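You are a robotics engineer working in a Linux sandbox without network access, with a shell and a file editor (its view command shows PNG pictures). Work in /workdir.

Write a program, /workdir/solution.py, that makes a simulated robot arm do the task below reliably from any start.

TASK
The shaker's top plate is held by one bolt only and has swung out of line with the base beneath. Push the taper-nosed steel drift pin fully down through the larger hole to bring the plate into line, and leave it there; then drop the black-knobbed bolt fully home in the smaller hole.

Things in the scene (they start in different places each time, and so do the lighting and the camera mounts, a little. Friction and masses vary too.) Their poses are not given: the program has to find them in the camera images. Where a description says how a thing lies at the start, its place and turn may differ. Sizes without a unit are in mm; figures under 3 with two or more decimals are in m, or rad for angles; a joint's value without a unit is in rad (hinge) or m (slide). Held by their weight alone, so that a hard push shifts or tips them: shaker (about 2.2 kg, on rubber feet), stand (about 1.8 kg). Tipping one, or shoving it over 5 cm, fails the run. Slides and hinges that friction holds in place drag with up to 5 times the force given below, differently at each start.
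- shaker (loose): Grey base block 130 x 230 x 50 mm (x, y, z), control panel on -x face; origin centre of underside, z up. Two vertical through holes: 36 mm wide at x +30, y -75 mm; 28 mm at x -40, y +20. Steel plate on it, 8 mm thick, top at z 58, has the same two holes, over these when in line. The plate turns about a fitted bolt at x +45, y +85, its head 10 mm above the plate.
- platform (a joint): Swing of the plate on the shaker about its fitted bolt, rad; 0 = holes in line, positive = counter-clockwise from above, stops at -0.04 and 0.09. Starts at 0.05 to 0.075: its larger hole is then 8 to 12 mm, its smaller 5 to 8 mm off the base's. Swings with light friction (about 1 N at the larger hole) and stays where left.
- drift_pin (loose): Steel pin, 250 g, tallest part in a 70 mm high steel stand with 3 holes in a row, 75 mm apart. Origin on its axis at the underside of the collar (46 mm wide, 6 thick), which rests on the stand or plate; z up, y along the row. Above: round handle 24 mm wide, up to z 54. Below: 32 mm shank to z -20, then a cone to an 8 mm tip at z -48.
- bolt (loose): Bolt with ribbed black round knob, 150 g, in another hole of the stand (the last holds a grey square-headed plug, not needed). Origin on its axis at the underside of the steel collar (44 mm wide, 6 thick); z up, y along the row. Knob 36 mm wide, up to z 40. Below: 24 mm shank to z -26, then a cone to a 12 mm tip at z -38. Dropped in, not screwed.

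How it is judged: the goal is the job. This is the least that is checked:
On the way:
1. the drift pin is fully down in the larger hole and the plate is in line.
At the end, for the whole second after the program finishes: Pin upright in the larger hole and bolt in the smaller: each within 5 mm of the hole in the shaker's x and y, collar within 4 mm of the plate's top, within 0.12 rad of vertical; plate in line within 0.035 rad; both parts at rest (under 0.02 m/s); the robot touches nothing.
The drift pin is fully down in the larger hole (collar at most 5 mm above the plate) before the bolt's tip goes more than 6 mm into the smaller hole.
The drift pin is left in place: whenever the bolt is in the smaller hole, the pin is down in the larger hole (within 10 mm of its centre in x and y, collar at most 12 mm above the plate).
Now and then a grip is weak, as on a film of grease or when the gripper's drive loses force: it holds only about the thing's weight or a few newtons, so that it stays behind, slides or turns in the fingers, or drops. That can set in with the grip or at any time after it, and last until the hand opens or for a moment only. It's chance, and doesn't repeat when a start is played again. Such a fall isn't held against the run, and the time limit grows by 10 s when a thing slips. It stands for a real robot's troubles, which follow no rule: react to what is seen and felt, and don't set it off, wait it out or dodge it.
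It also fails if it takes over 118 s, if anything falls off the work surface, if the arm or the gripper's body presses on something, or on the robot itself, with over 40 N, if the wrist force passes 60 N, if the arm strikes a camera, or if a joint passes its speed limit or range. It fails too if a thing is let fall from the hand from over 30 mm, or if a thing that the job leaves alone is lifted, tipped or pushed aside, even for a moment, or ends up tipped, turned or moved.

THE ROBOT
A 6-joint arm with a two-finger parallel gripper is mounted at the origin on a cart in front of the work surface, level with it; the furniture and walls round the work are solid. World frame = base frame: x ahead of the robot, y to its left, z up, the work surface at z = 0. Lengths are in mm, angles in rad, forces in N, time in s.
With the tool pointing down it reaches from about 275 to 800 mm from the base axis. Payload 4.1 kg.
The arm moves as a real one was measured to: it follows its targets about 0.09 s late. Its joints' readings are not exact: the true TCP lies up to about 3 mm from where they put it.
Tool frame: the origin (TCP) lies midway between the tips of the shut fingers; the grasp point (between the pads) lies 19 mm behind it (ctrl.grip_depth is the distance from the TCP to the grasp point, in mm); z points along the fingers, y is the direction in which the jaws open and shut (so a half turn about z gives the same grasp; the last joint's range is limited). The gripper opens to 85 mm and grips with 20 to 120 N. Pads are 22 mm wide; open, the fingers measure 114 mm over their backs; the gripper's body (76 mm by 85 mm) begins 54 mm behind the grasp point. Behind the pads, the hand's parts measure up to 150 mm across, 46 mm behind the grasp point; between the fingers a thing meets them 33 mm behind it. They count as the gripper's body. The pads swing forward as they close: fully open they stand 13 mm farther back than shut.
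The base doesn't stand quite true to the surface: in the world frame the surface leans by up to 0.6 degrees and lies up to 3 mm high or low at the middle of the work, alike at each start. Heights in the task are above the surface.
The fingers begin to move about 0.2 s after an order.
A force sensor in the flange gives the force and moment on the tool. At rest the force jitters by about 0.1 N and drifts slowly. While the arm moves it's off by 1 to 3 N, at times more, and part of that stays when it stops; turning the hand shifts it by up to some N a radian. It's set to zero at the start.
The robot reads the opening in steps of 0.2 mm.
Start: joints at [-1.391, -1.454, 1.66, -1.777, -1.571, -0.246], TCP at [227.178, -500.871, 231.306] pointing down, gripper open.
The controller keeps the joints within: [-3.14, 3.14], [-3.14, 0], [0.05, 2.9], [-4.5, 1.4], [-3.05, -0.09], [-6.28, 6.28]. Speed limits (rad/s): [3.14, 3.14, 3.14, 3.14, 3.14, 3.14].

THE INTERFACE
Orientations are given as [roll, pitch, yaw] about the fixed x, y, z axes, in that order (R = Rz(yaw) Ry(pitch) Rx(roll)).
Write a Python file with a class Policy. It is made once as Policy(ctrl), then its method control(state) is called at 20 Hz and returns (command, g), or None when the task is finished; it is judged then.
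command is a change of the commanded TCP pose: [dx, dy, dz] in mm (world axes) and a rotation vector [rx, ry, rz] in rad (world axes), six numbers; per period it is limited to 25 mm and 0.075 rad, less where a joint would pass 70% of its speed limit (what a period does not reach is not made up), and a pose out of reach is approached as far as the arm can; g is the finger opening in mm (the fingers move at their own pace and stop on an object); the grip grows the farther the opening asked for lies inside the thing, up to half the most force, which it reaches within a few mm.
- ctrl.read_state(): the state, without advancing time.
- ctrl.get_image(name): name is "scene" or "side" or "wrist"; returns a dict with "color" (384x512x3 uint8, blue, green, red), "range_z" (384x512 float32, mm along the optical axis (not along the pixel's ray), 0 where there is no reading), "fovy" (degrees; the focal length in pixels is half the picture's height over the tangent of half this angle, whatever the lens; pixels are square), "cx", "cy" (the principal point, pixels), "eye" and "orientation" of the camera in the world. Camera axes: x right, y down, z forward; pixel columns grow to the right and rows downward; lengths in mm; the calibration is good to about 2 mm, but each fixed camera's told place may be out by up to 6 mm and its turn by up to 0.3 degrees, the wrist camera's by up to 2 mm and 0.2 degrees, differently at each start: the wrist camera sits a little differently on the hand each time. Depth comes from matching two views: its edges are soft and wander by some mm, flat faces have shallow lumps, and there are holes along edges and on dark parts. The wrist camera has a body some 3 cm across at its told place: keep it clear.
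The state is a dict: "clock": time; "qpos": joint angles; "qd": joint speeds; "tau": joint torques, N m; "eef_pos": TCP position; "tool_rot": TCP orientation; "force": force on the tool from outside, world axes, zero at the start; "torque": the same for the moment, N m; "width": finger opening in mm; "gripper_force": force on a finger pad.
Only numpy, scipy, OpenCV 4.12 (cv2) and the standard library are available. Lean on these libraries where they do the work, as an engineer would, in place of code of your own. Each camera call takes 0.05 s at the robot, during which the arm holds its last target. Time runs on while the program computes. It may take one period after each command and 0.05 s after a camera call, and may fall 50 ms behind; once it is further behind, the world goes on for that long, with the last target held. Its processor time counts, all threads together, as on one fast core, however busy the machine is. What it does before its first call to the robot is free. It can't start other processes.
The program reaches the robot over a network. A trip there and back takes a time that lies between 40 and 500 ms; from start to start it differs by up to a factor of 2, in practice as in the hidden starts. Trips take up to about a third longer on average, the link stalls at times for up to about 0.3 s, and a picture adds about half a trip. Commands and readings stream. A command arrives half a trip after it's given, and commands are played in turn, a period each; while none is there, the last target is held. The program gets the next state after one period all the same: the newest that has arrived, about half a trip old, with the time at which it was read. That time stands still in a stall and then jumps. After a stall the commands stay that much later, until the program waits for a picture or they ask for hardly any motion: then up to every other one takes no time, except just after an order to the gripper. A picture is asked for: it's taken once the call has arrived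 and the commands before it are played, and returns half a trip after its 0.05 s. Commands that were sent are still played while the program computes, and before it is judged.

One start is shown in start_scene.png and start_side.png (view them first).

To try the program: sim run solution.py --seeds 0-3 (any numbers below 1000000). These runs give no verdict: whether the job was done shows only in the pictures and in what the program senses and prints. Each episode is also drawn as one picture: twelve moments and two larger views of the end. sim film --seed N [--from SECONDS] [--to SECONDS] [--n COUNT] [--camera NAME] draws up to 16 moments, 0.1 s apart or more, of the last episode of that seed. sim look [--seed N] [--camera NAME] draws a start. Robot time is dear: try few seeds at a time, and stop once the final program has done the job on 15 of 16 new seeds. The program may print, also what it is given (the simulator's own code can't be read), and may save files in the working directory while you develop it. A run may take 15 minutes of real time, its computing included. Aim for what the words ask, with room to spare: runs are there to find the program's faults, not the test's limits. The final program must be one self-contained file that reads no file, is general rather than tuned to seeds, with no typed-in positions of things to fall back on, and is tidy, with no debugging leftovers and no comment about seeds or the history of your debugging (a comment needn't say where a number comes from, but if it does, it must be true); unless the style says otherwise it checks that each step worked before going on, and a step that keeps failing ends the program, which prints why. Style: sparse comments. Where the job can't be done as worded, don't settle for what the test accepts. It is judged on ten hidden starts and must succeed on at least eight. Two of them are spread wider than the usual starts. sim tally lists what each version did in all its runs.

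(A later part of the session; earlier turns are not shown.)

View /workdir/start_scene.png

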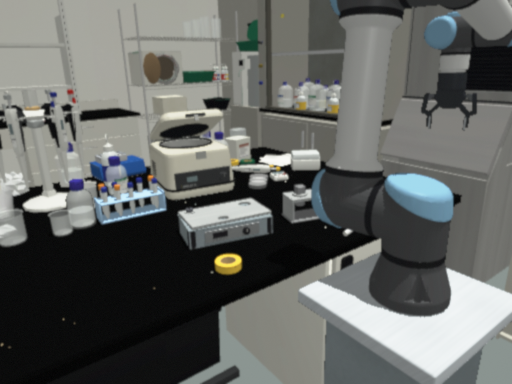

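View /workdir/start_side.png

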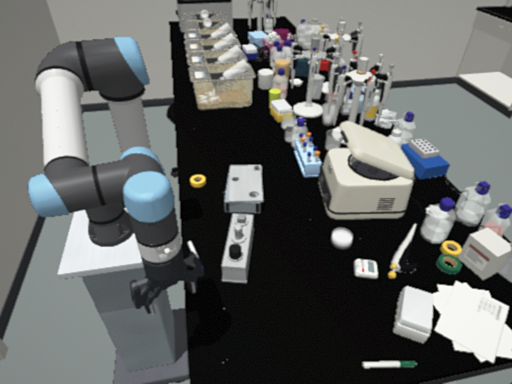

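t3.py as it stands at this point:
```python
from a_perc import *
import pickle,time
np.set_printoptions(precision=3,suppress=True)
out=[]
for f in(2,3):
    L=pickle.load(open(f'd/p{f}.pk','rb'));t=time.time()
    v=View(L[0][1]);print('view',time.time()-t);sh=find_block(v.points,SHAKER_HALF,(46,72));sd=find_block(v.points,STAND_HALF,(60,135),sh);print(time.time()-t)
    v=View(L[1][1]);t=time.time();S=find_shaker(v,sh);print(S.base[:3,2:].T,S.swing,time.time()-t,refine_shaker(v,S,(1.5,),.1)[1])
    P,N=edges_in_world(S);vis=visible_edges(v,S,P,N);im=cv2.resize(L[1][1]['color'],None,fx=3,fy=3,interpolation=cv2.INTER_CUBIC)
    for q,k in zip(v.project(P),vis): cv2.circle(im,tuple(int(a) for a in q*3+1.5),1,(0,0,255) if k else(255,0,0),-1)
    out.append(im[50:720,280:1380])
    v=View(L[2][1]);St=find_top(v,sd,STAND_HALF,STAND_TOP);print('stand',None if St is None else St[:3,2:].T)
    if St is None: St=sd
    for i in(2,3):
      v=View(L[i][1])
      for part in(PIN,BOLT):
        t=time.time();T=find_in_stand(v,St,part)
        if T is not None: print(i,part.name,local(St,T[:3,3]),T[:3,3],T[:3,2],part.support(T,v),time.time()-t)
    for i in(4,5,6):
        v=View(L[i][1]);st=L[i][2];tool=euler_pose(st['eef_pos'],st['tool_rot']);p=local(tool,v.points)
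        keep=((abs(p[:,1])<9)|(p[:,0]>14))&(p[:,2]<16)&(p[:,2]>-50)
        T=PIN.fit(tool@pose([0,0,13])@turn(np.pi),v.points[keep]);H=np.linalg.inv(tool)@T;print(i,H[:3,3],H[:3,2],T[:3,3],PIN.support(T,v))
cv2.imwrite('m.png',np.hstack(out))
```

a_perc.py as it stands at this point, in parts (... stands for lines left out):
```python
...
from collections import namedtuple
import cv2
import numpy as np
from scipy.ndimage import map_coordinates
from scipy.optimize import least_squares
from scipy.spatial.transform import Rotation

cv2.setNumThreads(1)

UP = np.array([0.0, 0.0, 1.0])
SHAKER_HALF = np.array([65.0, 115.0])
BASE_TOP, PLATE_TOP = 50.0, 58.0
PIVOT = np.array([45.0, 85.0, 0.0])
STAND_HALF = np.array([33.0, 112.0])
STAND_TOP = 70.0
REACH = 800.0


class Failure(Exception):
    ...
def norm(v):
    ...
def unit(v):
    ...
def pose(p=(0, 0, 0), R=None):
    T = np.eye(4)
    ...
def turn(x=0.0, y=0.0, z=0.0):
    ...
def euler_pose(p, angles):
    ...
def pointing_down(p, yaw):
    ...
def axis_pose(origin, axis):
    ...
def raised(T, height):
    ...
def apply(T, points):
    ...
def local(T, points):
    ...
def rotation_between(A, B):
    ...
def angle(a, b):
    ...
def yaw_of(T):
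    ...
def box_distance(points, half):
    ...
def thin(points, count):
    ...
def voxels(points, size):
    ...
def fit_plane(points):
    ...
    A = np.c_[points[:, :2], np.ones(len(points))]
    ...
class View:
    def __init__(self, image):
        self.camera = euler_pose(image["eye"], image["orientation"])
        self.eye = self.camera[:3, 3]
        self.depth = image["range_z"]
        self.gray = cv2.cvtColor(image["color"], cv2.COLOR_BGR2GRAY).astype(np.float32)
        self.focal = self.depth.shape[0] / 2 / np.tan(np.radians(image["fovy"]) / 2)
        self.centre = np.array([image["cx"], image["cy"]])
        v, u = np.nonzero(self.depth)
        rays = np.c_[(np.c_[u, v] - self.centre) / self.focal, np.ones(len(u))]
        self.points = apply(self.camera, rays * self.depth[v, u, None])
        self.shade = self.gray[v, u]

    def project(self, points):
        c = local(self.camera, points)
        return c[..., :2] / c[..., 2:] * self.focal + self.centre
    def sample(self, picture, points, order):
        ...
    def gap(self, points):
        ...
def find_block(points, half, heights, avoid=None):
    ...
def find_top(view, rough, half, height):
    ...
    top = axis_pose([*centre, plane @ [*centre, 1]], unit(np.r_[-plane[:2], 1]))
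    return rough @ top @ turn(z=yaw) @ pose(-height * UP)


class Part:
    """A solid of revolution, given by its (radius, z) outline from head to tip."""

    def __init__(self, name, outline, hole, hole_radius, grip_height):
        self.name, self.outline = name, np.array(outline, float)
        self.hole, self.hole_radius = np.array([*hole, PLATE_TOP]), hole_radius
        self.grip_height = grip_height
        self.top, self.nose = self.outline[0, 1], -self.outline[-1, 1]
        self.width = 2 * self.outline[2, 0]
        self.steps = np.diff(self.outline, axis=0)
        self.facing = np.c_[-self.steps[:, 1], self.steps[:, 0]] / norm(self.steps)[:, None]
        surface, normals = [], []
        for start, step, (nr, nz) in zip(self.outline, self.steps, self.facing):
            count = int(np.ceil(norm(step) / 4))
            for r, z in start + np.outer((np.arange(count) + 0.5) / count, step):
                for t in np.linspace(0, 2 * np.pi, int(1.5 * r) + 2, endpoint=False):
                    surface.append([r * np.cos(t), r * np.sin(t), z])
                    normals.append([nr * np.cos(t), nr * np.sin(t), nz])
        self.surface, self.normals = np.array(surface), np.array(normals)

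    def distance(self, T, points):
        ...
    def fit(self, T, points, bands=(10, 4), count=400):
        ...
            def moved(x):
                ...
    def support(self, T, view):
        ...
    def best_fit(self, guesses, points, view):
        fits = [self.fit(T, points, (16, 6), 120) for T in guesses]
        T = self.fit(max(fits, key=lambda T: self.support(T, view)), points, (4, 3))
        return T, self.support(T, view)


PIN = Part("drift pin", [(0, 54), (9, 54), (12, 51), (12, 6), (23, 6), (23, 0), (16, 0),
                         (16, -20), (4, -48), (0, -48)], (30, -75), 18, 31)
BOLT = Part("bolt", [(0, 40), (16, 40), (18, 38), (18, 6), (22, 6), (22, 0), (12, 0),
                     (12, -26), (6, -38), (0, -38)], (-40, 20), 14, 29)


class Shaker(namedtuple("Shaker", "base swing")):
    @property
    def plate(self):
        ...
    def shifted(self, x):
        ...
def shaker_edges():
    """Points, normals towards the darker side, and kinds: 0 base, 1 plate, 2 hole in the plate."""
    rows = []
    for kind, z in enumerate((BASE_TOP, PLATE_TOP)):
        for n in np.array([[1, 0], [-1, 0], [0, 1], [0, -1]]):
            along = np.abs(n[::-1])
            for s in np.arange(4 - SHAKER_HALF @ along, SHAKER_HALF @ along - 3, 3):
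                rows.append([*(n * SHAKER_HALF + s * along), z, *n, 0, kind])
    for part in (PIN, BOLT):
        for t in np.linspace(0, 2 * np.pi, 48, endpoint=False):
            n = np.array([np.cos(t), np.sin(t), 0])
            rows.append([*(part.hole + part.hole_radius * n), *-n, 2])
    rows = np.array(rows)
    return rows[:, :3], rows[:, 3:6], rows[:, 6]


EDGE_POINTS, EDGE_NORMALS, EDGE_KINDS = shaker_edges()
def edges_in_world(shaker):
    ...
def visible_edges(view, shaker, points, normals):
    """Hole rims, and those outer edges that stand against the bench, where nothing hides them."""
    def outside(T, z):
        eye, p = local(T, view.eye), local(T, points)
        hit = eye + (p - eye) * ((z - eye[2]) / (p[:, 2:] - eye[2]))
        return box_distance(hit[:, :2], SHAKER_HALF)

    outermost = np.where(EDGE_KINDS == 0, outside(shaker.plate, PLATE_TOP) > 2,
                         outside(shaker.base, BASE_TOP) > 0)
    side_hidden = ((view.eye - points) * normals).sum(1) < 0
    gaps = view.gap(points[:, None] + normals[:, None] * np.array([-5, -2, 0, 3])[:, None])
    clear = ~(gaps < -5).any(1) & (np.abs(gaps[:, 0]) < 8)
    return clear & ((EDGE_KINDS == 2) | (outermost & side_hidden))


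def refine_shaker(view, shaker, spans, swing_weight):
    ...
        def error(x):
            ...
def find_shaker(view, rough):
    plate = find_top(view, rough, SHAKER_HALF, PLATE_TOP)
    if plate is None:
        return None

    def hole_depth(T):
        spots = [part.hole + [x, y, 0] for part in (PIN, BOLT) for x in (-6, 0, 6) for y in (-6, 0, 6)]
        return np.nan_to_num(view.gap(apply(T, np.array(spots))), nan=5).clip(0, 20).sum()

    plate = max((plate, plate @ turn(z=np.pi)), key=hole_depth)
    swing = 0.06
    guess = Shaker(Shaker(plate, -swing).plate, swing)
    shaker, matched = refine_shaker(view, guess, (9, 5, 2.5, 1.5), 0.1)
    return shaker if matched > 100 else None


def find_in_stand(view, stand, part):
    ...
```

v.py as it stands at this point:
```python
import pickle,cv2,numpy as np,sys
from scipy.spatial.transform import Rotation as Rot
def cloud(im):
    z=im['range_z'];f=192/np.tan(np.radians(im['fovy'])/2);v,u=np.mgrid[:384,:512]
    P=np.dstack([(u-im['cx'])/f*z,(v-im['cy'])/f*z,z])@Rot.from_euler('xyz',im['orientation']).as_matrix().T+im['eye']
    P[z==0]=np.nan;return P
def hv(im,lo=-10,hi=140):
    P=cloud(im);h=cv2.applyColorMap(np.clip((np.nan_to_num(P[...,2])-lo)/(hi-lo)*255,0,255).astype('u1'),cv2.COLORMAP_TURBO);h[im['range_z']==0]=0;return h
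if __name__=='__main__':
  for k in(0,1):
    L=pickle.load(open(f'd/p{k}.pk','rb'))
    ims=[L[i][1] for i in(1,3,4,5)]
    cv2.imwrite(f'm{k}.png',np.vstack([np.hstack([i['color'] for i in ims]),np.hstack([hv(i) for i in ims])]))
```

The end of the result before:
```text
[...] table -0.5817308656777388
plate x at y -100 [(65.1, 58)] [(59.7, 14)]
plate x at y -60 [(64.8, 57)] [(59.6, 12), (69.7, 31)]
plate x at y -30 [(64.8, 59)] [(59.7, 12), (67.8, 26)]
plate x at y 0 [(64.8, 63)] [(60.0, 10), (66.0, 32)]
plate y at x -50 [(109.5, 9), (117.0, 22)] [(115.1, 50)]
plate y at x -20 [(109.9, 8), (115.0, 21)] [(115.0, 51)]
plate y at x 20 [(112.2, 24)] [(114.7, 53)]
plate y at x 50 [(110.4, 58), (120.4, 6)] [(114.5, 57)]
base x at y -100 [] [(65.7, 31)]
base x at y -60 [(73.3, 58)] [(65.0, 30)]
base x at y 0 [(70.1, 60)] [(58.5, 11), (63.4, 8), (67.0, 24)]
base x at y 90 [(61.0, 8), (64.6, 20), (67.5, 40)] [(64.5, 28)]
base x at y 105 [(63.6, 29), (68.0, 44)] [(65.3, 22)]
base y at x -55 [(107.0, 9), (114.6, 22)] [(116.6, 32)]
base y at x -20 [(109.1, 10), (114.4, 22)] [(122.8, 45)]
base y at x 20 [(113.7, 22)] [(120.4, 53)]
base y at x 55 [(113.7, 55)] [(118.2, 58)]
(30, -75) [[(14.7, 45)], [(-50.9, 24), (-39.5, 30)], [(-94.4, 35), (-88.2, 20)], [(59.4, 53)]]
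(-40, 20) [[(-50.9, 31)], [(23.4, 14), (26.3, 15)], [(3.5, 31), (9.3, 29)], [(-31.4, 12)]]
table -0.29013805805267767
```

```bash
cd /workdir; python3 - <<'E'
s=open('a_perc.py').read()
def rep(a,b,n=1):
    global s
    assert s.count(a)>=1,a
    s=s.replace(a,b)
rep("SHAKER_HALF = np.array([65.0, 115.0])\n","SHAKER_HALF = np.array([65.0, 115.0])\nPLATE_HALF = np.array([62.0, 112.0])\n")
rep("""    for kind, z in enumerate((BASE_TOP, PLATE_TOP)):""","""    for kind, (half, z) in enumerate(((SHAKER_HALF, BASE_TOP), (PLATE_HALF, PLATE_TOP))):""")
rep("np.arange(4 - SHAKER_HALF @ along, SHAKER_HALF @ along - 3, 3)","np.arange(4 - half @ along, half @ along - 3, 3)")
rep("n * SHAKER_HALF + s","n * half + s")
rep("def outside(T, z):","def outside(T, half, z):")
rep("box_distance(hit[:, :2], SHAKER_HALF)","box_distance(hit[:, :2], half)")
rep("outside(shaker.plate, PLATE_TOP)","outside(shaker.plate, PLATE_HALF, PLATE_TOP)")
rep("outside(shaker.base, BASE_TOP)","outside(shaker.base, SHAKER_HALF, BASE_TOP)")
rep("find_top(view, rough, SHAKER_HALF, PLATE_TOP)","find_top(view, rough, PLATE_HALF, PLATE_TOP)")
rep("from scipy.spatial.transform","from scipy.spatial import cKDTree\nfrom scipy.spatial.transform")
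rep("""        self.shade = self.gray[v, u]
""","""        self.shade = self.gray[v, u]
        patch = np.ones((3, 3), np.uint8)
        spread = cv2.dilate(self.depth, patch) - cv2.erode(np.where(self.depth > 0, self.depth, 1e6), patch)
        self.off_edges = self.points[(spread < 7 * self.depth / self.focal)[v, u]]
""")
rep("def __init__(self, name, outline, hole, hole_radius, grip_height):","def __init__(self, name, outline, hole, hole_radius, fingertip_z):")
rep("self.grip_height = grip_height","self.fingertip_z = fingertip_z")
rep("(30, -75), 18, 31)","(30, -75), 18, 13)");rep("(-40, 20), 14, 29)","(-40, 20), 14, 11)")
s+='''
def find_loose(view, points, part):
    """The part's pose, however it lies, among points that nothing known explains; or None."""
    if len(points) < 80:
        return None
    index = np.floor((points[:, :2] - points[:, :2].min(0)) / 4).astype(int)
    mask = np.zeros(index.max(0) + 1, np.uint8)
    mask[tuple(index.T)] = 1
    labels = cv2.connectedComponents(mask)[1][tuple(index.T)]
    best_support, best = 0.4, None
    for label in np.argsort(-np.bincount(labels))[:4]:
        blob = points[labels == label]
        if len(blob) < 80 or np.ptp(blob, axis=0).max() > 200:
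            continue
        centre = np.median(blob, axis=0)
        axes = [np.array([np.cos(t), np.sin(t), 0]) for t in np.arange(12) * np.pi / 6]
        guesses = [axis_pose(centre - 10 * UP, axis) @ pose(-z * UP) for axis in axes for z in (0, 15)]
        guesses.sort(key=lambda T: np.minimum(part.distance(T, thin(blob, 200)), 10).mean())
        head = blob[blob[:, 2] > np.percentile(blob[:, 2], 95) - 5].mean(0)
        T, support = part.best_fit(guesses[:5] + [pose(head - part.top * UP)], blob, view)
        dark = np.nanmedian(view.sample(view.gray, apply(T, np.outer([25, 30, 35], UP)), 0)) < 85
        if support > best_support and (dark or part is PIN):
            best_support, best = support, T
    return best


def find_in_hand(view, tool, part, expected):
    """The held part's pose in the tool frame, or None."""
    p = local(tool, view.points)
    beside_pads = (np.abs(p[:, 1]) < part.width / 2 - 3) | (np.abs(p[:, 0]) > 15) | (p[:, 2] > 4)
    points = view.points[beside_pads & (p[:, 2] > -50) & (np.abs(p[:, 1]) < 24)]
    points = points[points[:, 2] > apply(tool @ expected, part.surface)[:, 2].min() - 8]
    T = part.fit(tool @ expected, points)
    support = part.support(T, view)
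    if support < 0.4:
        pads = pose(-12 * UP)
        guesses = [tool @ pads @ turn(y=tilt) @ np.linalg.inv(pads) @ expected @ pose(-slide * UP)
                   for tilt in (0, -0.4, 0.4, -0.85, 0.85) for slide in (0, 12, 24)]
        T, support = part.best_fit(guesses + [T], points, view)
    return np.linalg.inv(tool) @ T if support > 0.25 else None

'''
open('a_perc.py','w').write(s)
E
cat > b_pol.py <<'E'

# ---------------------------------------------------------------- arm and clearance

LINKS = [(162.5, 0, np.pi / 2), (0, -425, 0), (0, -392.2, 0),
         (133.3, 0, np.pi / 2), (99.7, 0, -np.pi / 2), (99.6, 0, 0)]
LINK_POSES = [pose([a, 0, d]) @ turn(x=twist) for d, a, twist in LINKS]
FLANGE_TO_TOOL = pose(173.2 * UP) @ turn(z=-np.pi / 2)
JOINT_RANGE = np.array([[-3.0, 3.0], [-3.0, -0.1], [0.25, 2.75], [-4.4, 1.3], [-2.8, -0.35], [-6.1, 6.1]])


def link_frames(q):
    frames = [turn(z=np.pi)]
    for value, link in zip(q, LINK_POSES):
        frames.append(frames[-1] @ turn(z=value) @ link)
    return np.array(frames)


def solve_joints(T, q):
    for _ in range(12):
        frames = link_frames(q)
        tool = frames[-1] @ FLANGE_TO_TOOL
        error = np.r_[T[:3, 3] - tool[:3, 3], 300 * rotation_between(tool, T)]
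        if norm(error) < 2:
            return q if ((q > JOINT_RANGE[:, 0]) & (q < JOINT_RANGE[:, 1])).all() else None
        axes = frames[:6, :3, 2]
        jacobian = np.r_[np.cross(axes, tool[:3, 3] - frames[:6, :3, 3]).T, 300 * axes.T]
        q = q + np.clip(np.linalg.lstsq(jacobian, error, rcond=None)[0], -0.5, 0.5)
    return None


def between(A, B, share):
    return pose(A[:3, 3] + share * (B[:3, 3] - A[:3, 3]),
                turn(*share * rotation_between(A, B))[:3, :3] @ A[:3, :3])


def hand_points(opening):
    """Points that fill the hand in the tool frame, and the room each should be given."""
    side = opening / 2
    boxes = [((0, 0, -123), (40, 44, 50), 14, 8), ((60, -10, -148), (38, 22, 22), 14, 10),
             ((0, 0, -250), (50, 50, 75), 25, 20)]
    for s in (-1, 1):
        boxes += [((0, s * (side + 7), -22), (11, 7, 21), 7, 2),
                  ((0, s * (side + 12), -80), (19, 22, 32), 12, 5)]
    rows = []
    for centre, half, step, room in boxes:
        grid = np.meshgrid(*[np.linspace(c - h, c + h, int(2 * h / step) + 2) for c, h in zip(centre, half)])
        rows.append(np.stack([*grid, np.full_like(grid[0], room)], axis=-1).reshape(-1, 4))
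    rows = np.vstack(rows)
    return rows[:, :3], rows[:, 3]


def segment_distance(points, a, b):
    along = np.clip((points - a) @ (b - a) / ((b - a) @ (b - a)), 0, 1)
    return norm(points - a - np.outer(along, b - a))


class World:
    """What is known to be in the hand's way."""

    def __init__(self, shaker, stand, far_clutter):
        self.shaker, self.stand = shaker, stand
        self.far_clutter = far_clutter
        self.posts = {}
        self.note_clutter(np.empty((0, 3)))

    def note_clutter(self, points):
        self.clutter = cKDTree(np.vstack([self.far_clutter, voxels(points, 4)]))

    def distance(self, points):
        base = local(self.shaker.base, points)
        plate, stand = local(self.shaker.plate, points), local(self.stand, points)
        gaps = [base[:, 2],
                box_distance(base - [-3, 0, 25], [SHAKER_HALF[0] + 3, SHAKER_HALF[1], 25]),
                box_distance(plate - (PLATE_TOP - 4) * UP, [*PLATE_HALF, 4]),
                box_distance(plate - PIVOT - (PLATE_TOP + 5) * UP, [11, 11, 5]),
                box_distance(stand - STAND_TOP / 2 * UP, [*STAND_HALF, STAND_TOP / 2])]
        for seat in self.posts.values():
            p = local(seat, points)
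            gaps.append(box_distance(np.c_[norm(p[:, :2]), p[:, 2]], [23, PIN.top]))
        return np.min(gaps, axis=0)

    def unexplained(self, view):
        points = view.off_edges
        points = points[(points[:, 2] > 3) & (points[:, 2] < 150)]
        return points[self.distance(points) > 5]

    def is_free(self, points, room):
        return ((self.distance(points) > room).all()
                and (self.clutter.query(points, distance_upper_bound=np.max(room) + 1)[0] > room).all())

    def allows(self, path, q, hand):
        """Whether the arm can follow the tool poses from joints q without meeting anything."""
        points, room = hand
        if not self.is_free(apply(path[-1], points), room):
            return False
        for A, B in zip(path, path[1:]):
            steps = 1 + int(max(norm(B[:3, 3] - A[:3, 3]) / 70, norm(rotation_between(A, B)) / 0.35))
            for k in range(steps):
                T = between(A, B, (k + 1) / steps)
                q = solve_joints(T, q)
                if q is None:
                    return False
                joints, p = link_frames(q)[:, :3, 3], apply(T, points)
                if not (self.is_free(p, room) and self.is_free(joints[3:6], 70)
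                        and segment_distance(p[p[:, 2] < joints[6, 2] + 60], *joints[2:4]).min() > 65
                        and norm(p[:, :2]).min() > 150):
                    return False
        return True


def grasps(part, T, yaw, grip_depth):
    """Tool poses that pinch the part's head, the most upright and nearest to the given yaw first."""
    axis = T[:3, 2]
    across = np.cross(axis, UP if axis[2] < 0.9 else turn(z=yaw)[:3, 0])
    T = pose(T[:3, 3], np.c_[np.cross(unit(across), axis), unit(across), axis])
    wanted, options = pointing_down(0, yaw), []
    for lean in np.radians([0, 20, -20, 35, -35, 45, -45, 55, -55, 65, -65]):
        for spin in np.radians(np.arange(0, 360, 15)):
            aim = turn(z=spin) @ turn(y=lean) @ turn(x=np.pi)
            tilt = angle((T @ aim)[:3, 2], -UP)
            if tilt > 1.15:
                continue
            cost = 5 * max(tilt, abs(lean)) + 0.4 * norm(rotation_between(T @ aim, wanted))
            for depth in (grip_depth, 13, 8, 4) if lean else (grip_depth,):
                height = part.fingertip_z + depth * np.cos(lean) + 11 * abs(np.sin(lean))
                options.append((cost + 0.03 * (grip_depth - depth),
                                T @ pose(height * UP) @ aim @ pose(depth * UP)))
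    return [tool for _, tool in sorted(options, key=lambda option: option[0])]


# ---------------------------------------------------------------- the job

STILL = np.zeros(6)
STANDOFF = 60.0
HOVER = 18.0
LOOK_HEIGHT = 180.0
ATTEMPTS = 5


class Policy:
    def __init__(self, ctrl):
        self.ctrl = ctrl
        self.opening = 85.0
        self.carried = None
        self.lost_at = None
        self.steps = self.job()

    def control(self, state):
        self.state = state
        if self.carried and self.lost_at is None and state["width"] < self.carried.width - 6:
            self.lost_at = np.array(state["eef_pos"])
        try:
            return next(self.steps), self.opening
        except StopIteration:
            return None
        except Failure as reason:
            print("Stopped:", reason)
            return None

    def say(self, text):
        print(f"{self.state['clock']:5.1f} s  {text}")

    # Motion

    def step_to(self, T):
        command = np.r_[T[:3, 3] - self.target[:3, 3], rotation_between(self.target, T)]
        self.target = T
        return command

    def wait(self, periods):
        for _ in range(periods):
            yield STILL

    def move(self, goal, speed=340.0):
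        start = self.target
        distance, rotation = norm(goal[:3, 3] - start[:3, 3]), norm(rotation_between(start, goal))
        seconds = max(1.5 * distance / speed, 1.5 * rotation / 1.0,
                      np.sqrt(6 * distance / (4 * speed)), np.sqrt(6 * rotation / 4))
        count = 1 + int(20 * seconds)
        for u in np.arange(1, count + 1) / count:
            yield self.step_to(between(start, goal, u * u * (3 - 2 * u)))

    def route(self, goal, height):
        """Waypoints that cross over to the goal no lower than the given TCP height."""
        return [self.target] + [raised(T, max(0, height - T[2, 3])) for T in (self.target, goal)] + [goal]

    def follow(self, path, speed=340.0):
        for T in path[1:]:
            if not np.allclose(T, self.target, atol=1e-6):
                yield from self.move(T, speed)

    def allowed(self, path, opening):
        return self.world.allows(path, self.state["qpos"], self.hands[opening])

    def snap(self):
        """A wrist picture once the arm is at rest, and the tool's pose in it."""
        yield from self.wait(6)
        view = View(self.ctrl.get_image("wrist"))
        yield STILL
        return view, view.camera @ self.camera_to_tool

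    def look(self, point, yaw, height=LOOK_HEIGHT):
        """A picture centred on the point from above, or None if the arm can't get there."""
        for extra in (0, np.pi, np.pi / 2, -np.pi / 2):
            goal = pointing_down([*point[:2], height], yaw + extra) @ pose([-25, 0, 0])
            path = self.route(goal, LOOK_HEIGHT)
            if self.allowed(path[1:], 85):
                self.opening = 85.0
                yield from self.follow(path)
                view, tool = yield from self.snap()
                if norm(tool[:3, 3] - goal[:3, 3]) > 3 or norm(rotation_between(tool, goal)) > 0.01:
                    self.target = tool
                return view
        return None

    def release(self, part):
        self.carried = None
        self.opening = part.width + 24
        yield from self.wait(10)
        for _ in range(40):
            if self.state["width"] > self.opening - 4:
                break
            yield STILL
        else:
            raise Failure("the fingers don't open")
        yield from self.move(self.target @ pose(-STANDOFF * UP), 200)

    # Finding things

    def survey(self):
        """Locate the shaker and the stand. Returns the poses of the pin and the bolt."""
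        self.target = euler_pose(self.state["eef_pos"], self.state["tool_rot"])
        self.camera_to_tool = np.linalg.inv(View(self.ctrl.get_image("wrist")).camera) @ self.target
        points = np.empty((0, 3))
        for camera in ("side", "scene"):
            points = np.vstack([points, View(self.ctrl.get_image(camera)).points])
            base = find_block(points, SHAKER_HALF, (46, 72))
            stand = find_block(points, STAND_HALF, (60, 135), avoid=base)
            if base is not None and stand is not None:
                break
        else:
            raise Failure("the fixed cameras don't show the shaker and the stand")
        far = points[(norm(points[:, :2]) > 700) & (norm(points) < 1200) & (points[:, 2] > 25)]
        for T, half in ((base, SHAKER_HALF), (stand, STAND_HALF)):
            far = far[box_distance(local(T, far)[:, :2], half) > 40]
        world = self.world = World(Shaker(base, 0), stand, voxels(far, 8))

        for height in (LOOK_HEIGHT, LOOK_HEIGHT + 50, LOOK_HEIGHT + 100):
            view = yield from self.look(base[:3, 3], yaw_of(base), height)
            shaker = view and find_shaker(view, base)
            if shaker:
                break
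        else:
            raise Failure("can't make out the shaker's plate and base")
        world.shaker = shaker
        self.say(f"plate is {shaker.swing:.3f} rad out of line")

        for height in (LOOK_HEIGHT, LOOK_HEIGHT + 50, LOOK_HEIGHT + 100):
            view = yield from self.look(stand[:3, 3], yaw_of(stand), height)
            top = view and find_top(view, stand, STAND_HALF, STAND_TOP)
            poses = {} if top is None else {part: find_in_stand(view, top, part) for part in (PIN, BOLT)}
            if poses and all(T is not None for T in poses.values()):
                break
        else:
            raise Failure("can't make out the pin and the bolt in the stand")
        world.stand = top
        plug_y = -sum(local(top, T[:3, 3])[1] for T in poses.values())
        world.posts = {"plug": top @ pose([0, plug_y, STAND_TOP]), **poses}
        return poses

    def search(self, part, near):
        """Look for a part that has left the hand, starting near the given point."""
        for offset in ((0, 0), (-170, 0), (170, 0), (0, -300), (0, 300),
                       (-170, -300), (-170, 300), (170, -300), (170, 300)):
            spot = near[:2] + offset
            view = yield from self.look(unit(spot) * np.clip(norm(spot), 350, 720), 0, LOOK_HEIGHT + 60)
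            T = view and find_loose(view, self.world.unexplained(view), part)
            for _ in range(4):
                if T is None:
                    break
                view = yield from self.look(T[:3, 3], yaw_of(self.target), LOOK_HEIGHT - 20)
                if view is None:
                    raise Failure(f"the {part.name} lies out of reach")
                points = self.world.unexplained(view)
                before, T = T, find_loose(view, points, part)
                if T is not None and norm(T[:3, 3] - before[:3, 3]) < 6:
                    self.world.note_clutter(points[part.distance(T, points) > 10])
                    self.say(f"found the {part.name}, {angle(T[:3, 2], UP):.2f} rad from upright")
                    return T
        raise Failure(f"can't find the {part.name}")

    def seat(self, part):
        return self.world.shaker.base @ pose(part.hole)

    def inspect(self):
        """Look the shaker over. Returns the parts that are home in it."""
        world = self.world
        middle = apply(world.shaker.base, (PIN.hole + BOLT.hole) / 2)
        view = yield from self.look(middle, yaw_of(world.shaker.base) + np.pi / 2)
        if view is None:
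            raise Failure("can't get above the shaker")
        fits = [refine_shaker(view, Shaker(world.shaker.base, swing), (9, 5, 2.5, 1.5), 0.1)
                for swing in (0, world.shaker.swing)]
        shaker, matched = max(fits, key=lambda fit: fit[1])
        if matched < 50:
            raise Failure("can't make out the shaker any more")
        world.shaker = shaker
        above = view.points[local(shaker.base, view.points)[:, 2] > PLATE_TOP + 3]
        home = []
        for part in (PIN, BOLT):
            T = part.fit(self.seat(part), above)
            offset = local(self.seat(part), T[:3, 3])
            if (part.support(T, view) > 0.35 and norm(offset[:2]) < 4.5 and abs(offset[2]) < 2.5
                    and angle(T[:3, 2], UP) < 0.1):
                home.append(part)
                self.say(f"{part.name} is home: {norm(offset[:2]):.1f} mm off centre, "
                         f"collar {offset[2]:+.1f} mm, plate at {shaker.swing:+.3f} rad")
        return home

    # Handling

    def pick(self, part, T):
        """Grip the part. Returns its pose in the tool frame, or None if the grip missed."""
        opening = part.width + 24
        for grasp in grasps(part, T, yaw_of(self.world.stand) + np.pi / 2, self.ctrl.grip_depth):
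            path = self.route(grasp @ pose(-STANDOFF * UP), LOOK_HEIGHT - 20)
            if self.allowed(path + [grasp], opening):
                break
        else:
            raise Failure(f"there is no room to grip the {part.name}")
        self.opening = opening
        yield from self.follow(path)
        view, _ = yield from self.snap()
        points = view.points[self.world.distance(view.points) > 3]
        seen = part.fit(T, points)
        head = part.top / 2 * UP
        shift = apply(seen, head) - apply(T, head)
        if part.support(seen, view) < 0.3 or norm(shift) > 10:
            return None
        if T[2, 2] < 0.9:
            shift[2] = max(shift[2], -1)
        yield from self.move(pose(shift) @ grasp, 100)
        yield from self.wait(3)
        self.opening = part.width - 12
        yield from self.wait(10)
        for _ in range(30):
            if self.state["gripper_force"] > 40 or self.state["width"] < part.width - 6:
                break
            yield STILL
        if abs(self.state["width"] - part.width) > 5:
            yield from self.release(part)
            return None
        self.carried, self.lost_at = part, None
        return np.linalg.inv(grasp) @ T

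    def carry(self, part, held, height):
        """Bring the part upright over its hole. Returns the seat, spun to suit the hand."""
        seat, to_tool = self.seat(part), np.linalg.inv(held)
        wanted = pointing_down(0, yaw_of(seat) + np.pi / 2)

        def cost(spun):
            tool = spun @ to_tool
            # The pin pushes the plate along the shaker's x, so the pads should face that way.
            sideways = abs(tool[:3, 1] @ seat[:3, 1]) if part is PIN else 0
            return (sideways + 0.3 * norm(rotation_between(self.target, tool))
                    + 0.2 * norm(rotation_between(wanted, tool)))

        for spun in sorted((seat @ turn(z=spin) for spin in np.radians(np.arange(0, 360, 10))), key=cost):
            path = self.route(raised(spun @ to_tool, part.nose + HOVER), height)
            if self.allowed(path[1:] + [spun @ to_tool], part.width + 24):
                yield from self.follow(path, 260)
                return spun
        raise Failure(f"there is no room to put the {part.name} in as it is held")

    def push_in(self, part, held, seat, skew):
        """Lower the part into a hole by feel; skew is how far the plate's hole is off the one beneath.

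        Returns the height above the seat at which the hand stopped.
        """
        goal = seat @ np.linalg.inv(held)
        axis = seat[:3, 2]
        # Enter between the two holes, then lean on the base's hole so that the plate ends over it.
        lean = -2.5 * unit(skew) if part is PIN and norm(skew) > 1 else np.zeros(3)
        heights = [3, 7, 13, part.nose - 26, part.nose - 8]
        sideways = np.array([0 * skew, lean, lean, 0 * skew, skew / 2])

        def tool_at(height):
            return pose(height * axis + give + [np.interp(height, heights, s) for s in sideways.T]) @ goal

        give, height = np.zeros(3), part.nose + 4.0
        unloaded = np.array(self.state["force"])
        yield from self.move(tool_at(height), 100)
        for _ in range(400):
            force = self.state["force"] - unloaded
            push = force @ axis
            reached = (self.state["eef_pos"] - goal[:3, 3]) @ axis
            if push > (9 if reached < 2.5 else 18) or reached < -3.5 or self.lost_at is not None:
                break
            side = force - push * axis
            if norm(side) > 7:
                give += 0.015 * (norm(side) - 7) * unit(side)
            # Readings come late, so the target's lead over them is what bounds the force.
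            lead = np.interp(reached, [3, 5], [1.4, 3.0])
            height = np.clip(reached - lead, height - 0.7, height)
            yield self.step_to(tool_at(height))
        yield from self.move(tool_at(max(height, reached)), 100)
        return reached

    def insert(self, part, held, spun):
        """From over the hole, seat the held part. Stops early if it leaves the hand."""
        world = self.world
        spin = np.linalg.inv(self.seat(part)) @ spun
        for _ in range(3):
            view, tool = yield from self.snap()
            if self.lost_at is not None:
                return
            seen = find_in_hand(view, tool, part, held)
            held = held if seen is None else seen
            shaker, matched = refine_shaker(view, world.shaker, (4, 2.5, 1.5), 3)
            if matched > 40:
                world.shaker = shaker
            seat = self.seat(part)
            skew = apply(world.shaker.plate, part.hole) - seat[:3, 3]
            height = yield from self.push_in(part, held, seat @ spin, skew)
            if height < 2.5 or self.lost_at is not None:
                return
            view, tool = yield from self.snap()
            seen = find_in_hand(view, tool, part, held)
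            if seen is not None and norm(local(seat, (tool @ seen)[:3, 3])) < 5:
                return
            self.say(f"the {part.name} stuck {height:.0f} mm short")
            yield from self.move(raised(self.target, part.nose + HOVER - height), 100)
        raise Failure(f"the {part.name} won't go into its hole")

    def transfer(self, part, T):
        """One try at taking the part from T to its hole. Returns where to seek it, or None if put in."""
        held = yield from self.pick(part, T)
        if held is None:
            self.say(f"missed the {part.name}")
            return T[:3, 3]
        upright = T[2, 2] > 0.9
        tallest = max(post[2, 3] for post in self.world.posts.values()) + (BOLT.top if upright else 70)
        height = max(tallest + part.nose + HOVER + norm(held[:3, 3]), self.target[2, 3] + part.nose)
        if upright:
            yield from self.move(pose((part.nose + HOVER) * T[:3, 2]) @ self.target, 120)
        else:
            yield from self.move(raised(self.target, 25), 80)
        view, tool = yield from self.snap()
        seen = None if self.lost_at is not None else find_in_hand(view, tool, part, held)
        if seen is not None and T[2, 2] > 0.99 and norm(seen[:3, 3] - held[:3, 3]) > 6:
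            self.say(f"the {part.name} is sliding; setting it back for a new grip")
            source = tool @ held
            yield from self.push_in(part, seen, pose(-(part.nose + HOVER) * T[:3, 2]) @ source, np.zeros(3))
            yield from self.release(part)
            return T[:3, 3]
        if self.lost_at is None:
            held = held if seen is None else seen
            spun = yield from self.carry(part, held, height)
            yield from self.insert(part, held, spun)
        lost_at = self.lost_at
        yield from self.release(part)
        if lost_at is not None:
            self.say(f"the {part.name} slipped out of the hand")
            if norm((lost_at - self.seat(part)[:3, 3])[:2]) > 40:
                return lost_at
        return None

    def job(self):
        self.hands = {opening: hand_points(opening) for opening in (85, PIN.width + 24, BOLT.width + 24)}
        poses = yield from self.survey()
        for part in (PIN, BOLT):
            T = poses[part]
            del self.world.posts[part]
            for _ in range(ATTEMPTS):
                near = yield from self.transfer(part, T)
                if near is None:
                    home = yield from self.inspect()
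                    if part is BOLT and PIN not in home:
                        raise Failure("the drift pin is no longer down in its hole")
                    if part in home and abs(self.world.shaker.swing) < 0.028:
                        break
                    near = self.seat(part)[:3, 3]
                T = yield from self.search(part, near)
            else:
                raise Failure(f"the {part.name} is not home after {ATTEMPTS} tries")
            self.world.posts[part] = self.seat(part)
            self.world.note_clutter(np.empty((0, 3)))
        self.say("done")
E
cat > c_dev.py <<'E'

import pickle,os,time
np.set_printoptions(precision=2,suppress=True)
_P=Policy
class _C:
    def __init__(s,c): s.c=c;s.grip_depth=c.grip_depth;s.log=[]
    def get_image(s,n):
        im=s.c.get_image(n);s.log.append((n,im,s.pol.state));return im
_fih=find_in_hand
def find_in_hand(view,tool,part,exp):
    H=_fih(view,tool,part,exp)
    print('   inhand',None if H is None else (H[:3,3],H[:3,2],'exp',exp[:3,3],round(part.support(tool@H,view),2)));return H
_rs=refine_shaker
def refine_shaker(view,sh,sp,w):
    r=_rs(view,sh,sp,w);print('   shaker d',r[0].base[:3,3]-sh.base[:3,3],round(r[0].swing,4),r[1]);return r
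class Policy(_P):
    def __init__(s,c):
        s.cc=_C(c);s.cc.pol=s;super().__init__(s.cc);s.tr=[];s.gf=0
    def push_in(s,*a):
        i=len(s.tr);t=s.state['clock'];f0=s.state['force'].copy()
        h=yield from super().push_in(*a)
        F=np.array([x['force'] for x in s.tr[i:]])-f0
        print('   push',round(t,1),round(s.state['clock'],1),'h',round(h,2),'side',norm(F[:,:2]).max().round(1),'z',F[:,2].max().round(1));return h
    def control(s,st):
        s.tr.append(st)
        if s.carried and abs(st['gripper_force']-s.gf)>12: print('   grip',round(st['clock'],2),st['width'],round(st['gripper_force'],1),st['eef_pos']);s.gf=st['gripper_force']
        try: r=super().control(st)
        except Exception:
            import traceback;print(traceback.format_exc());r=None
        if r is None:
            n='d/r%d.pk'%len(os.listdir('d'));print('   ',n,len(s.cc.log));pickle.dump(s.cc.log,open(n,'wb'))
        return r
E
cat > mk.sh <<'E'
cat a_perc.py b_pol.py > solution.py; cat solution.py c_dev.py > dev.py
E
sh mk.sh; python3 t3.py | head -3; sim run dev.py --seeds 0-1
```

View /workdir/m.png

```text
view 0.05188560485839844
0.8563015460968018
[[ -0.01   -0.002   1.   ]
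seed 0: ran (61.21 s, 0.76 s of it while the program computed)
  peaks (forces smoothed over 0.04 s; joint_speed as a share of its limit): {'wrist_N': 17.82, 'joint_speed': 0.47}
  printed:
       shaker d [0.72 0.09 0.05] 0.0743 238
      5.8 s  plate is 0.074 rad out of line
       grip 14.12 22.610000000000003 58.9 [560.91 -85.34  85.25]
       inhand (array([-0.04, -0.81, 13.34]), array([ 0.01,  0.  , -1.  ]), 'exp', array([-0.,  0., 13.]), np.float64(0.62))
       inhand (array([ 0.07, -0.96, 13.32]), array([ 0.01,  0.  , -1.  ]), 'exp', array([-0.04, -0.81, 13.34]), np.float64(0.57))
       shaker d [-0.6  -1.87  0.19] 0.0735 174
       push 19.6 31.5 h -0.16 side 4.5 z 17.5
       shaker d [-0.02  0.44 -0.11] 0.0065 88
       shaker d [-0.1   0.4  -0.14] 0.0094 91
     35.1 s  drift pin is home: 0.6 mm off centre, collar +0.3 mm, plate at +0.009 rad
       inhand (array([-0.02, -0.6 , 11.51]), array([ 0.01, -0.  , -1.  ]), 'exp', array([-0.,  0., 11.]), np.float64(0.61))
       inhand (array([-0.15, -0.45, 11.55]), array([ 0.,  0., -1.]), 'exp', array([-0.02, -0.6 , 11.51]), np.float64(0.63))
       shaker d [ 1.34  0.22 -0.4 ] 0.0077 58
       push 45.6 55.2 h -0.26 side 2.7 z 12.6
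       shaker d [-0.95 -1.41  0.45] 0.0051 47
       shaker d [-0.93 -1.43  0.45] 0.0059 54
     59.5 s  drift pin is home: 0.6 mm off centre, collar +0.2 mm, plate at +0.006 rad
     59.5 s  bolt is home: 1.2 mm off centre, collar -0.1 mm, plate at +0.006 rad
     59.5 s  done
        d/r4.pk 12
seed 1: ran (61.82 s, 1.28 s of it while the program computed)
  peaks (forces smoothed over 0.04 s; joint_speed as a share of its limit): {'wrist_N': 15.3, 'joint_speed': 0.33}
  printed:
       shaker d [0.87 0.28 0.05] 0.0672 238
      5.0 s  plate is 0.067 rad out of line
       grip 13.91 22.610000000000003 58.9 [616.29  42.55  85.8 ]
       inhand (array([ 0.12, -2.59, 13.51]), array([-0.01,  0.  , -1.  ]), 'exp', array([-0.,  0., 13.]), np.float64(0.58))
       grip 16.98 22.78 45.9 [614.41  37.59 192.4 ]
       grip 17.02 23.46 18.2 [613.98  34.29 192.36]
       grip 17.12 22.270000000000003 60.2 [612.81  25.22 192.34]
       inhand (array([ 0.81, -2.  , 19.28]), array([-0.02, -0.01, -1.  ]), 'exp', array([ 0.12, -2.59, 13.51]), np.float64(0.57))
       shaker d [-1.59 -3.78 -0.18] 0.0668 174
       push 20.4 31.4 h -0.41 side 5.9 z 11.4
       shaker d [ 0.37 -0.38  0.13] -0.0049 69
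       shaker d [-0.4   0.36  0.09] 0.0098 102
     34.7 s  drift pin is home: 1.1 mm off centre, collar +0.1 mm, plate at +0.010 rad
       inhand (array([-0.05, -2.62, 11.52]), array([ 0.  ,  0.01, -1.  ]), 'exp', array([ 0., -0., 11.]), np.float64(0.62))
       inhand (array([-0.19, -2.73, 11.58]), array([ 0.01,  0.01, -1.  ]), 'exp', array([-0.05, -2.62, 11.52]), np.float64(0.58))
       shaker d [-0.14  2.18 -0.15] 0.0098 82
       push 47.0 56.3 h -0.55 side 3.6 z 11.1
       shaker d [ 0.07 -2.07  0.2 ] 0.0121 74
       shaker d [-0.01 -2.06  0.2 ] 0.0128 75
     60.2 s  drift pin is home: 1.3 mm off centre, collar +0.0 mm, plate at +0.013 rad
     60.2 s  bolt is home: 0.4 mm off centre, collar -0.2 mm, plate at +0.013 rad
     60.2 s  done
        d/r5.pk 12
seed 0 drawn, picture: /workdir/pics/film_6_0.png
seed 1 drawn, picture: /workdir/pics/film_6_1.png
2 run
```

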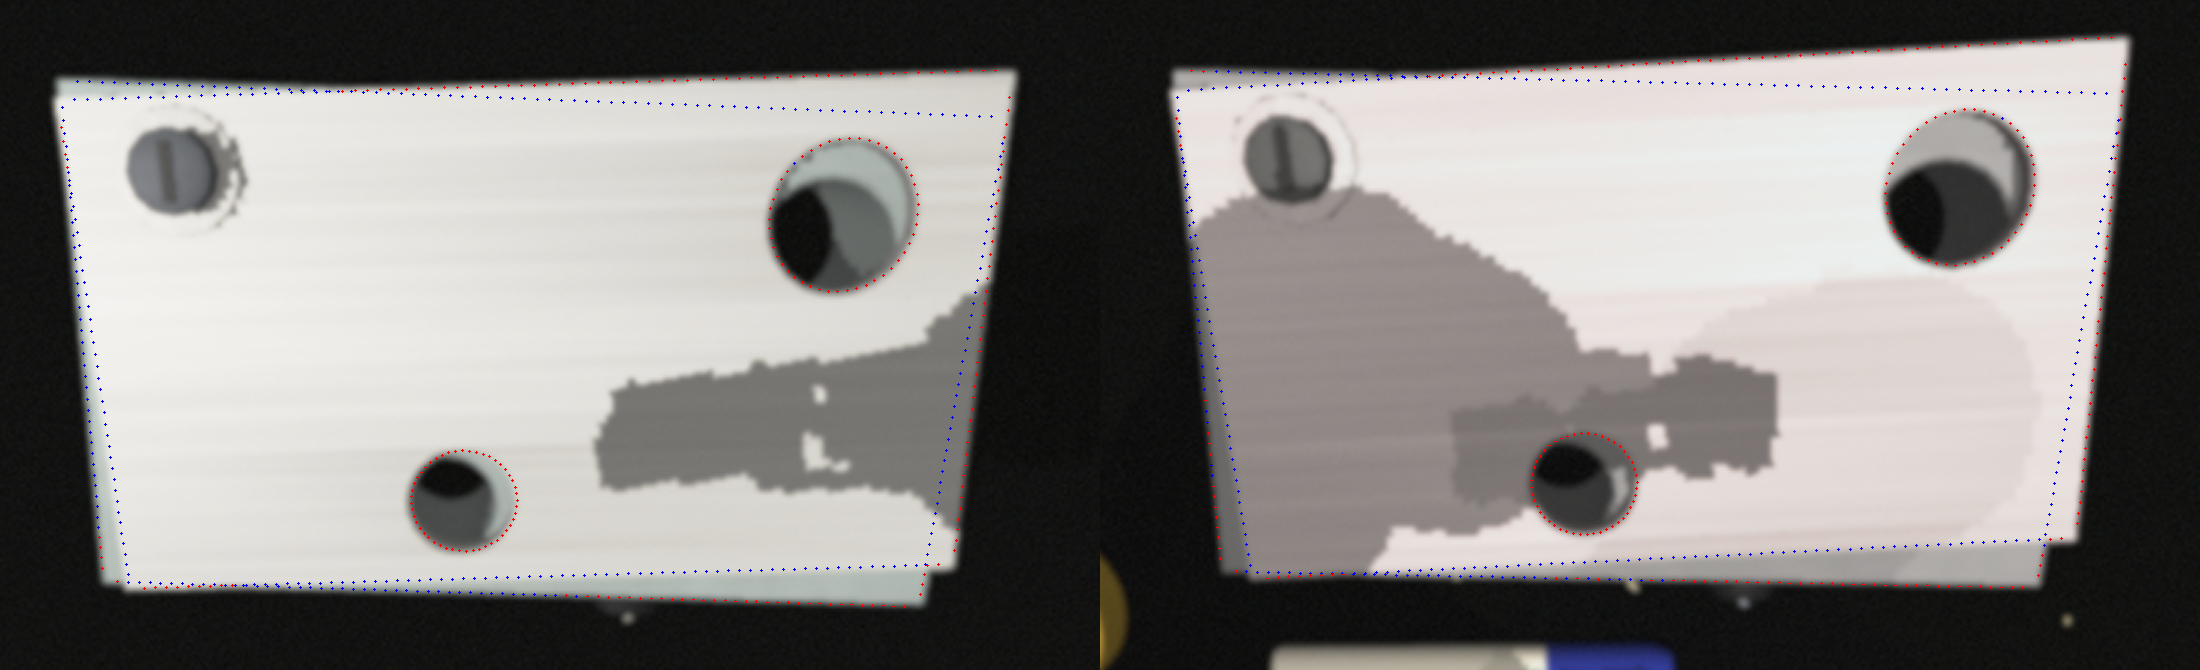

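View /workdir/pics/film_6_0.png

```bash
cd /workdir; python3 -c "
import pickle,cv2,numpy as np
r=[]
for f in(4,5):
    L=pickle.load(open(f'd/r{f}.pk','rb'));r.append(np.hstack([L[i][1]['color'] for i in(6,7,10,11)]))
cv2.imwrite('m.png',np.vstack(r))"
```

View /workdir/m.png

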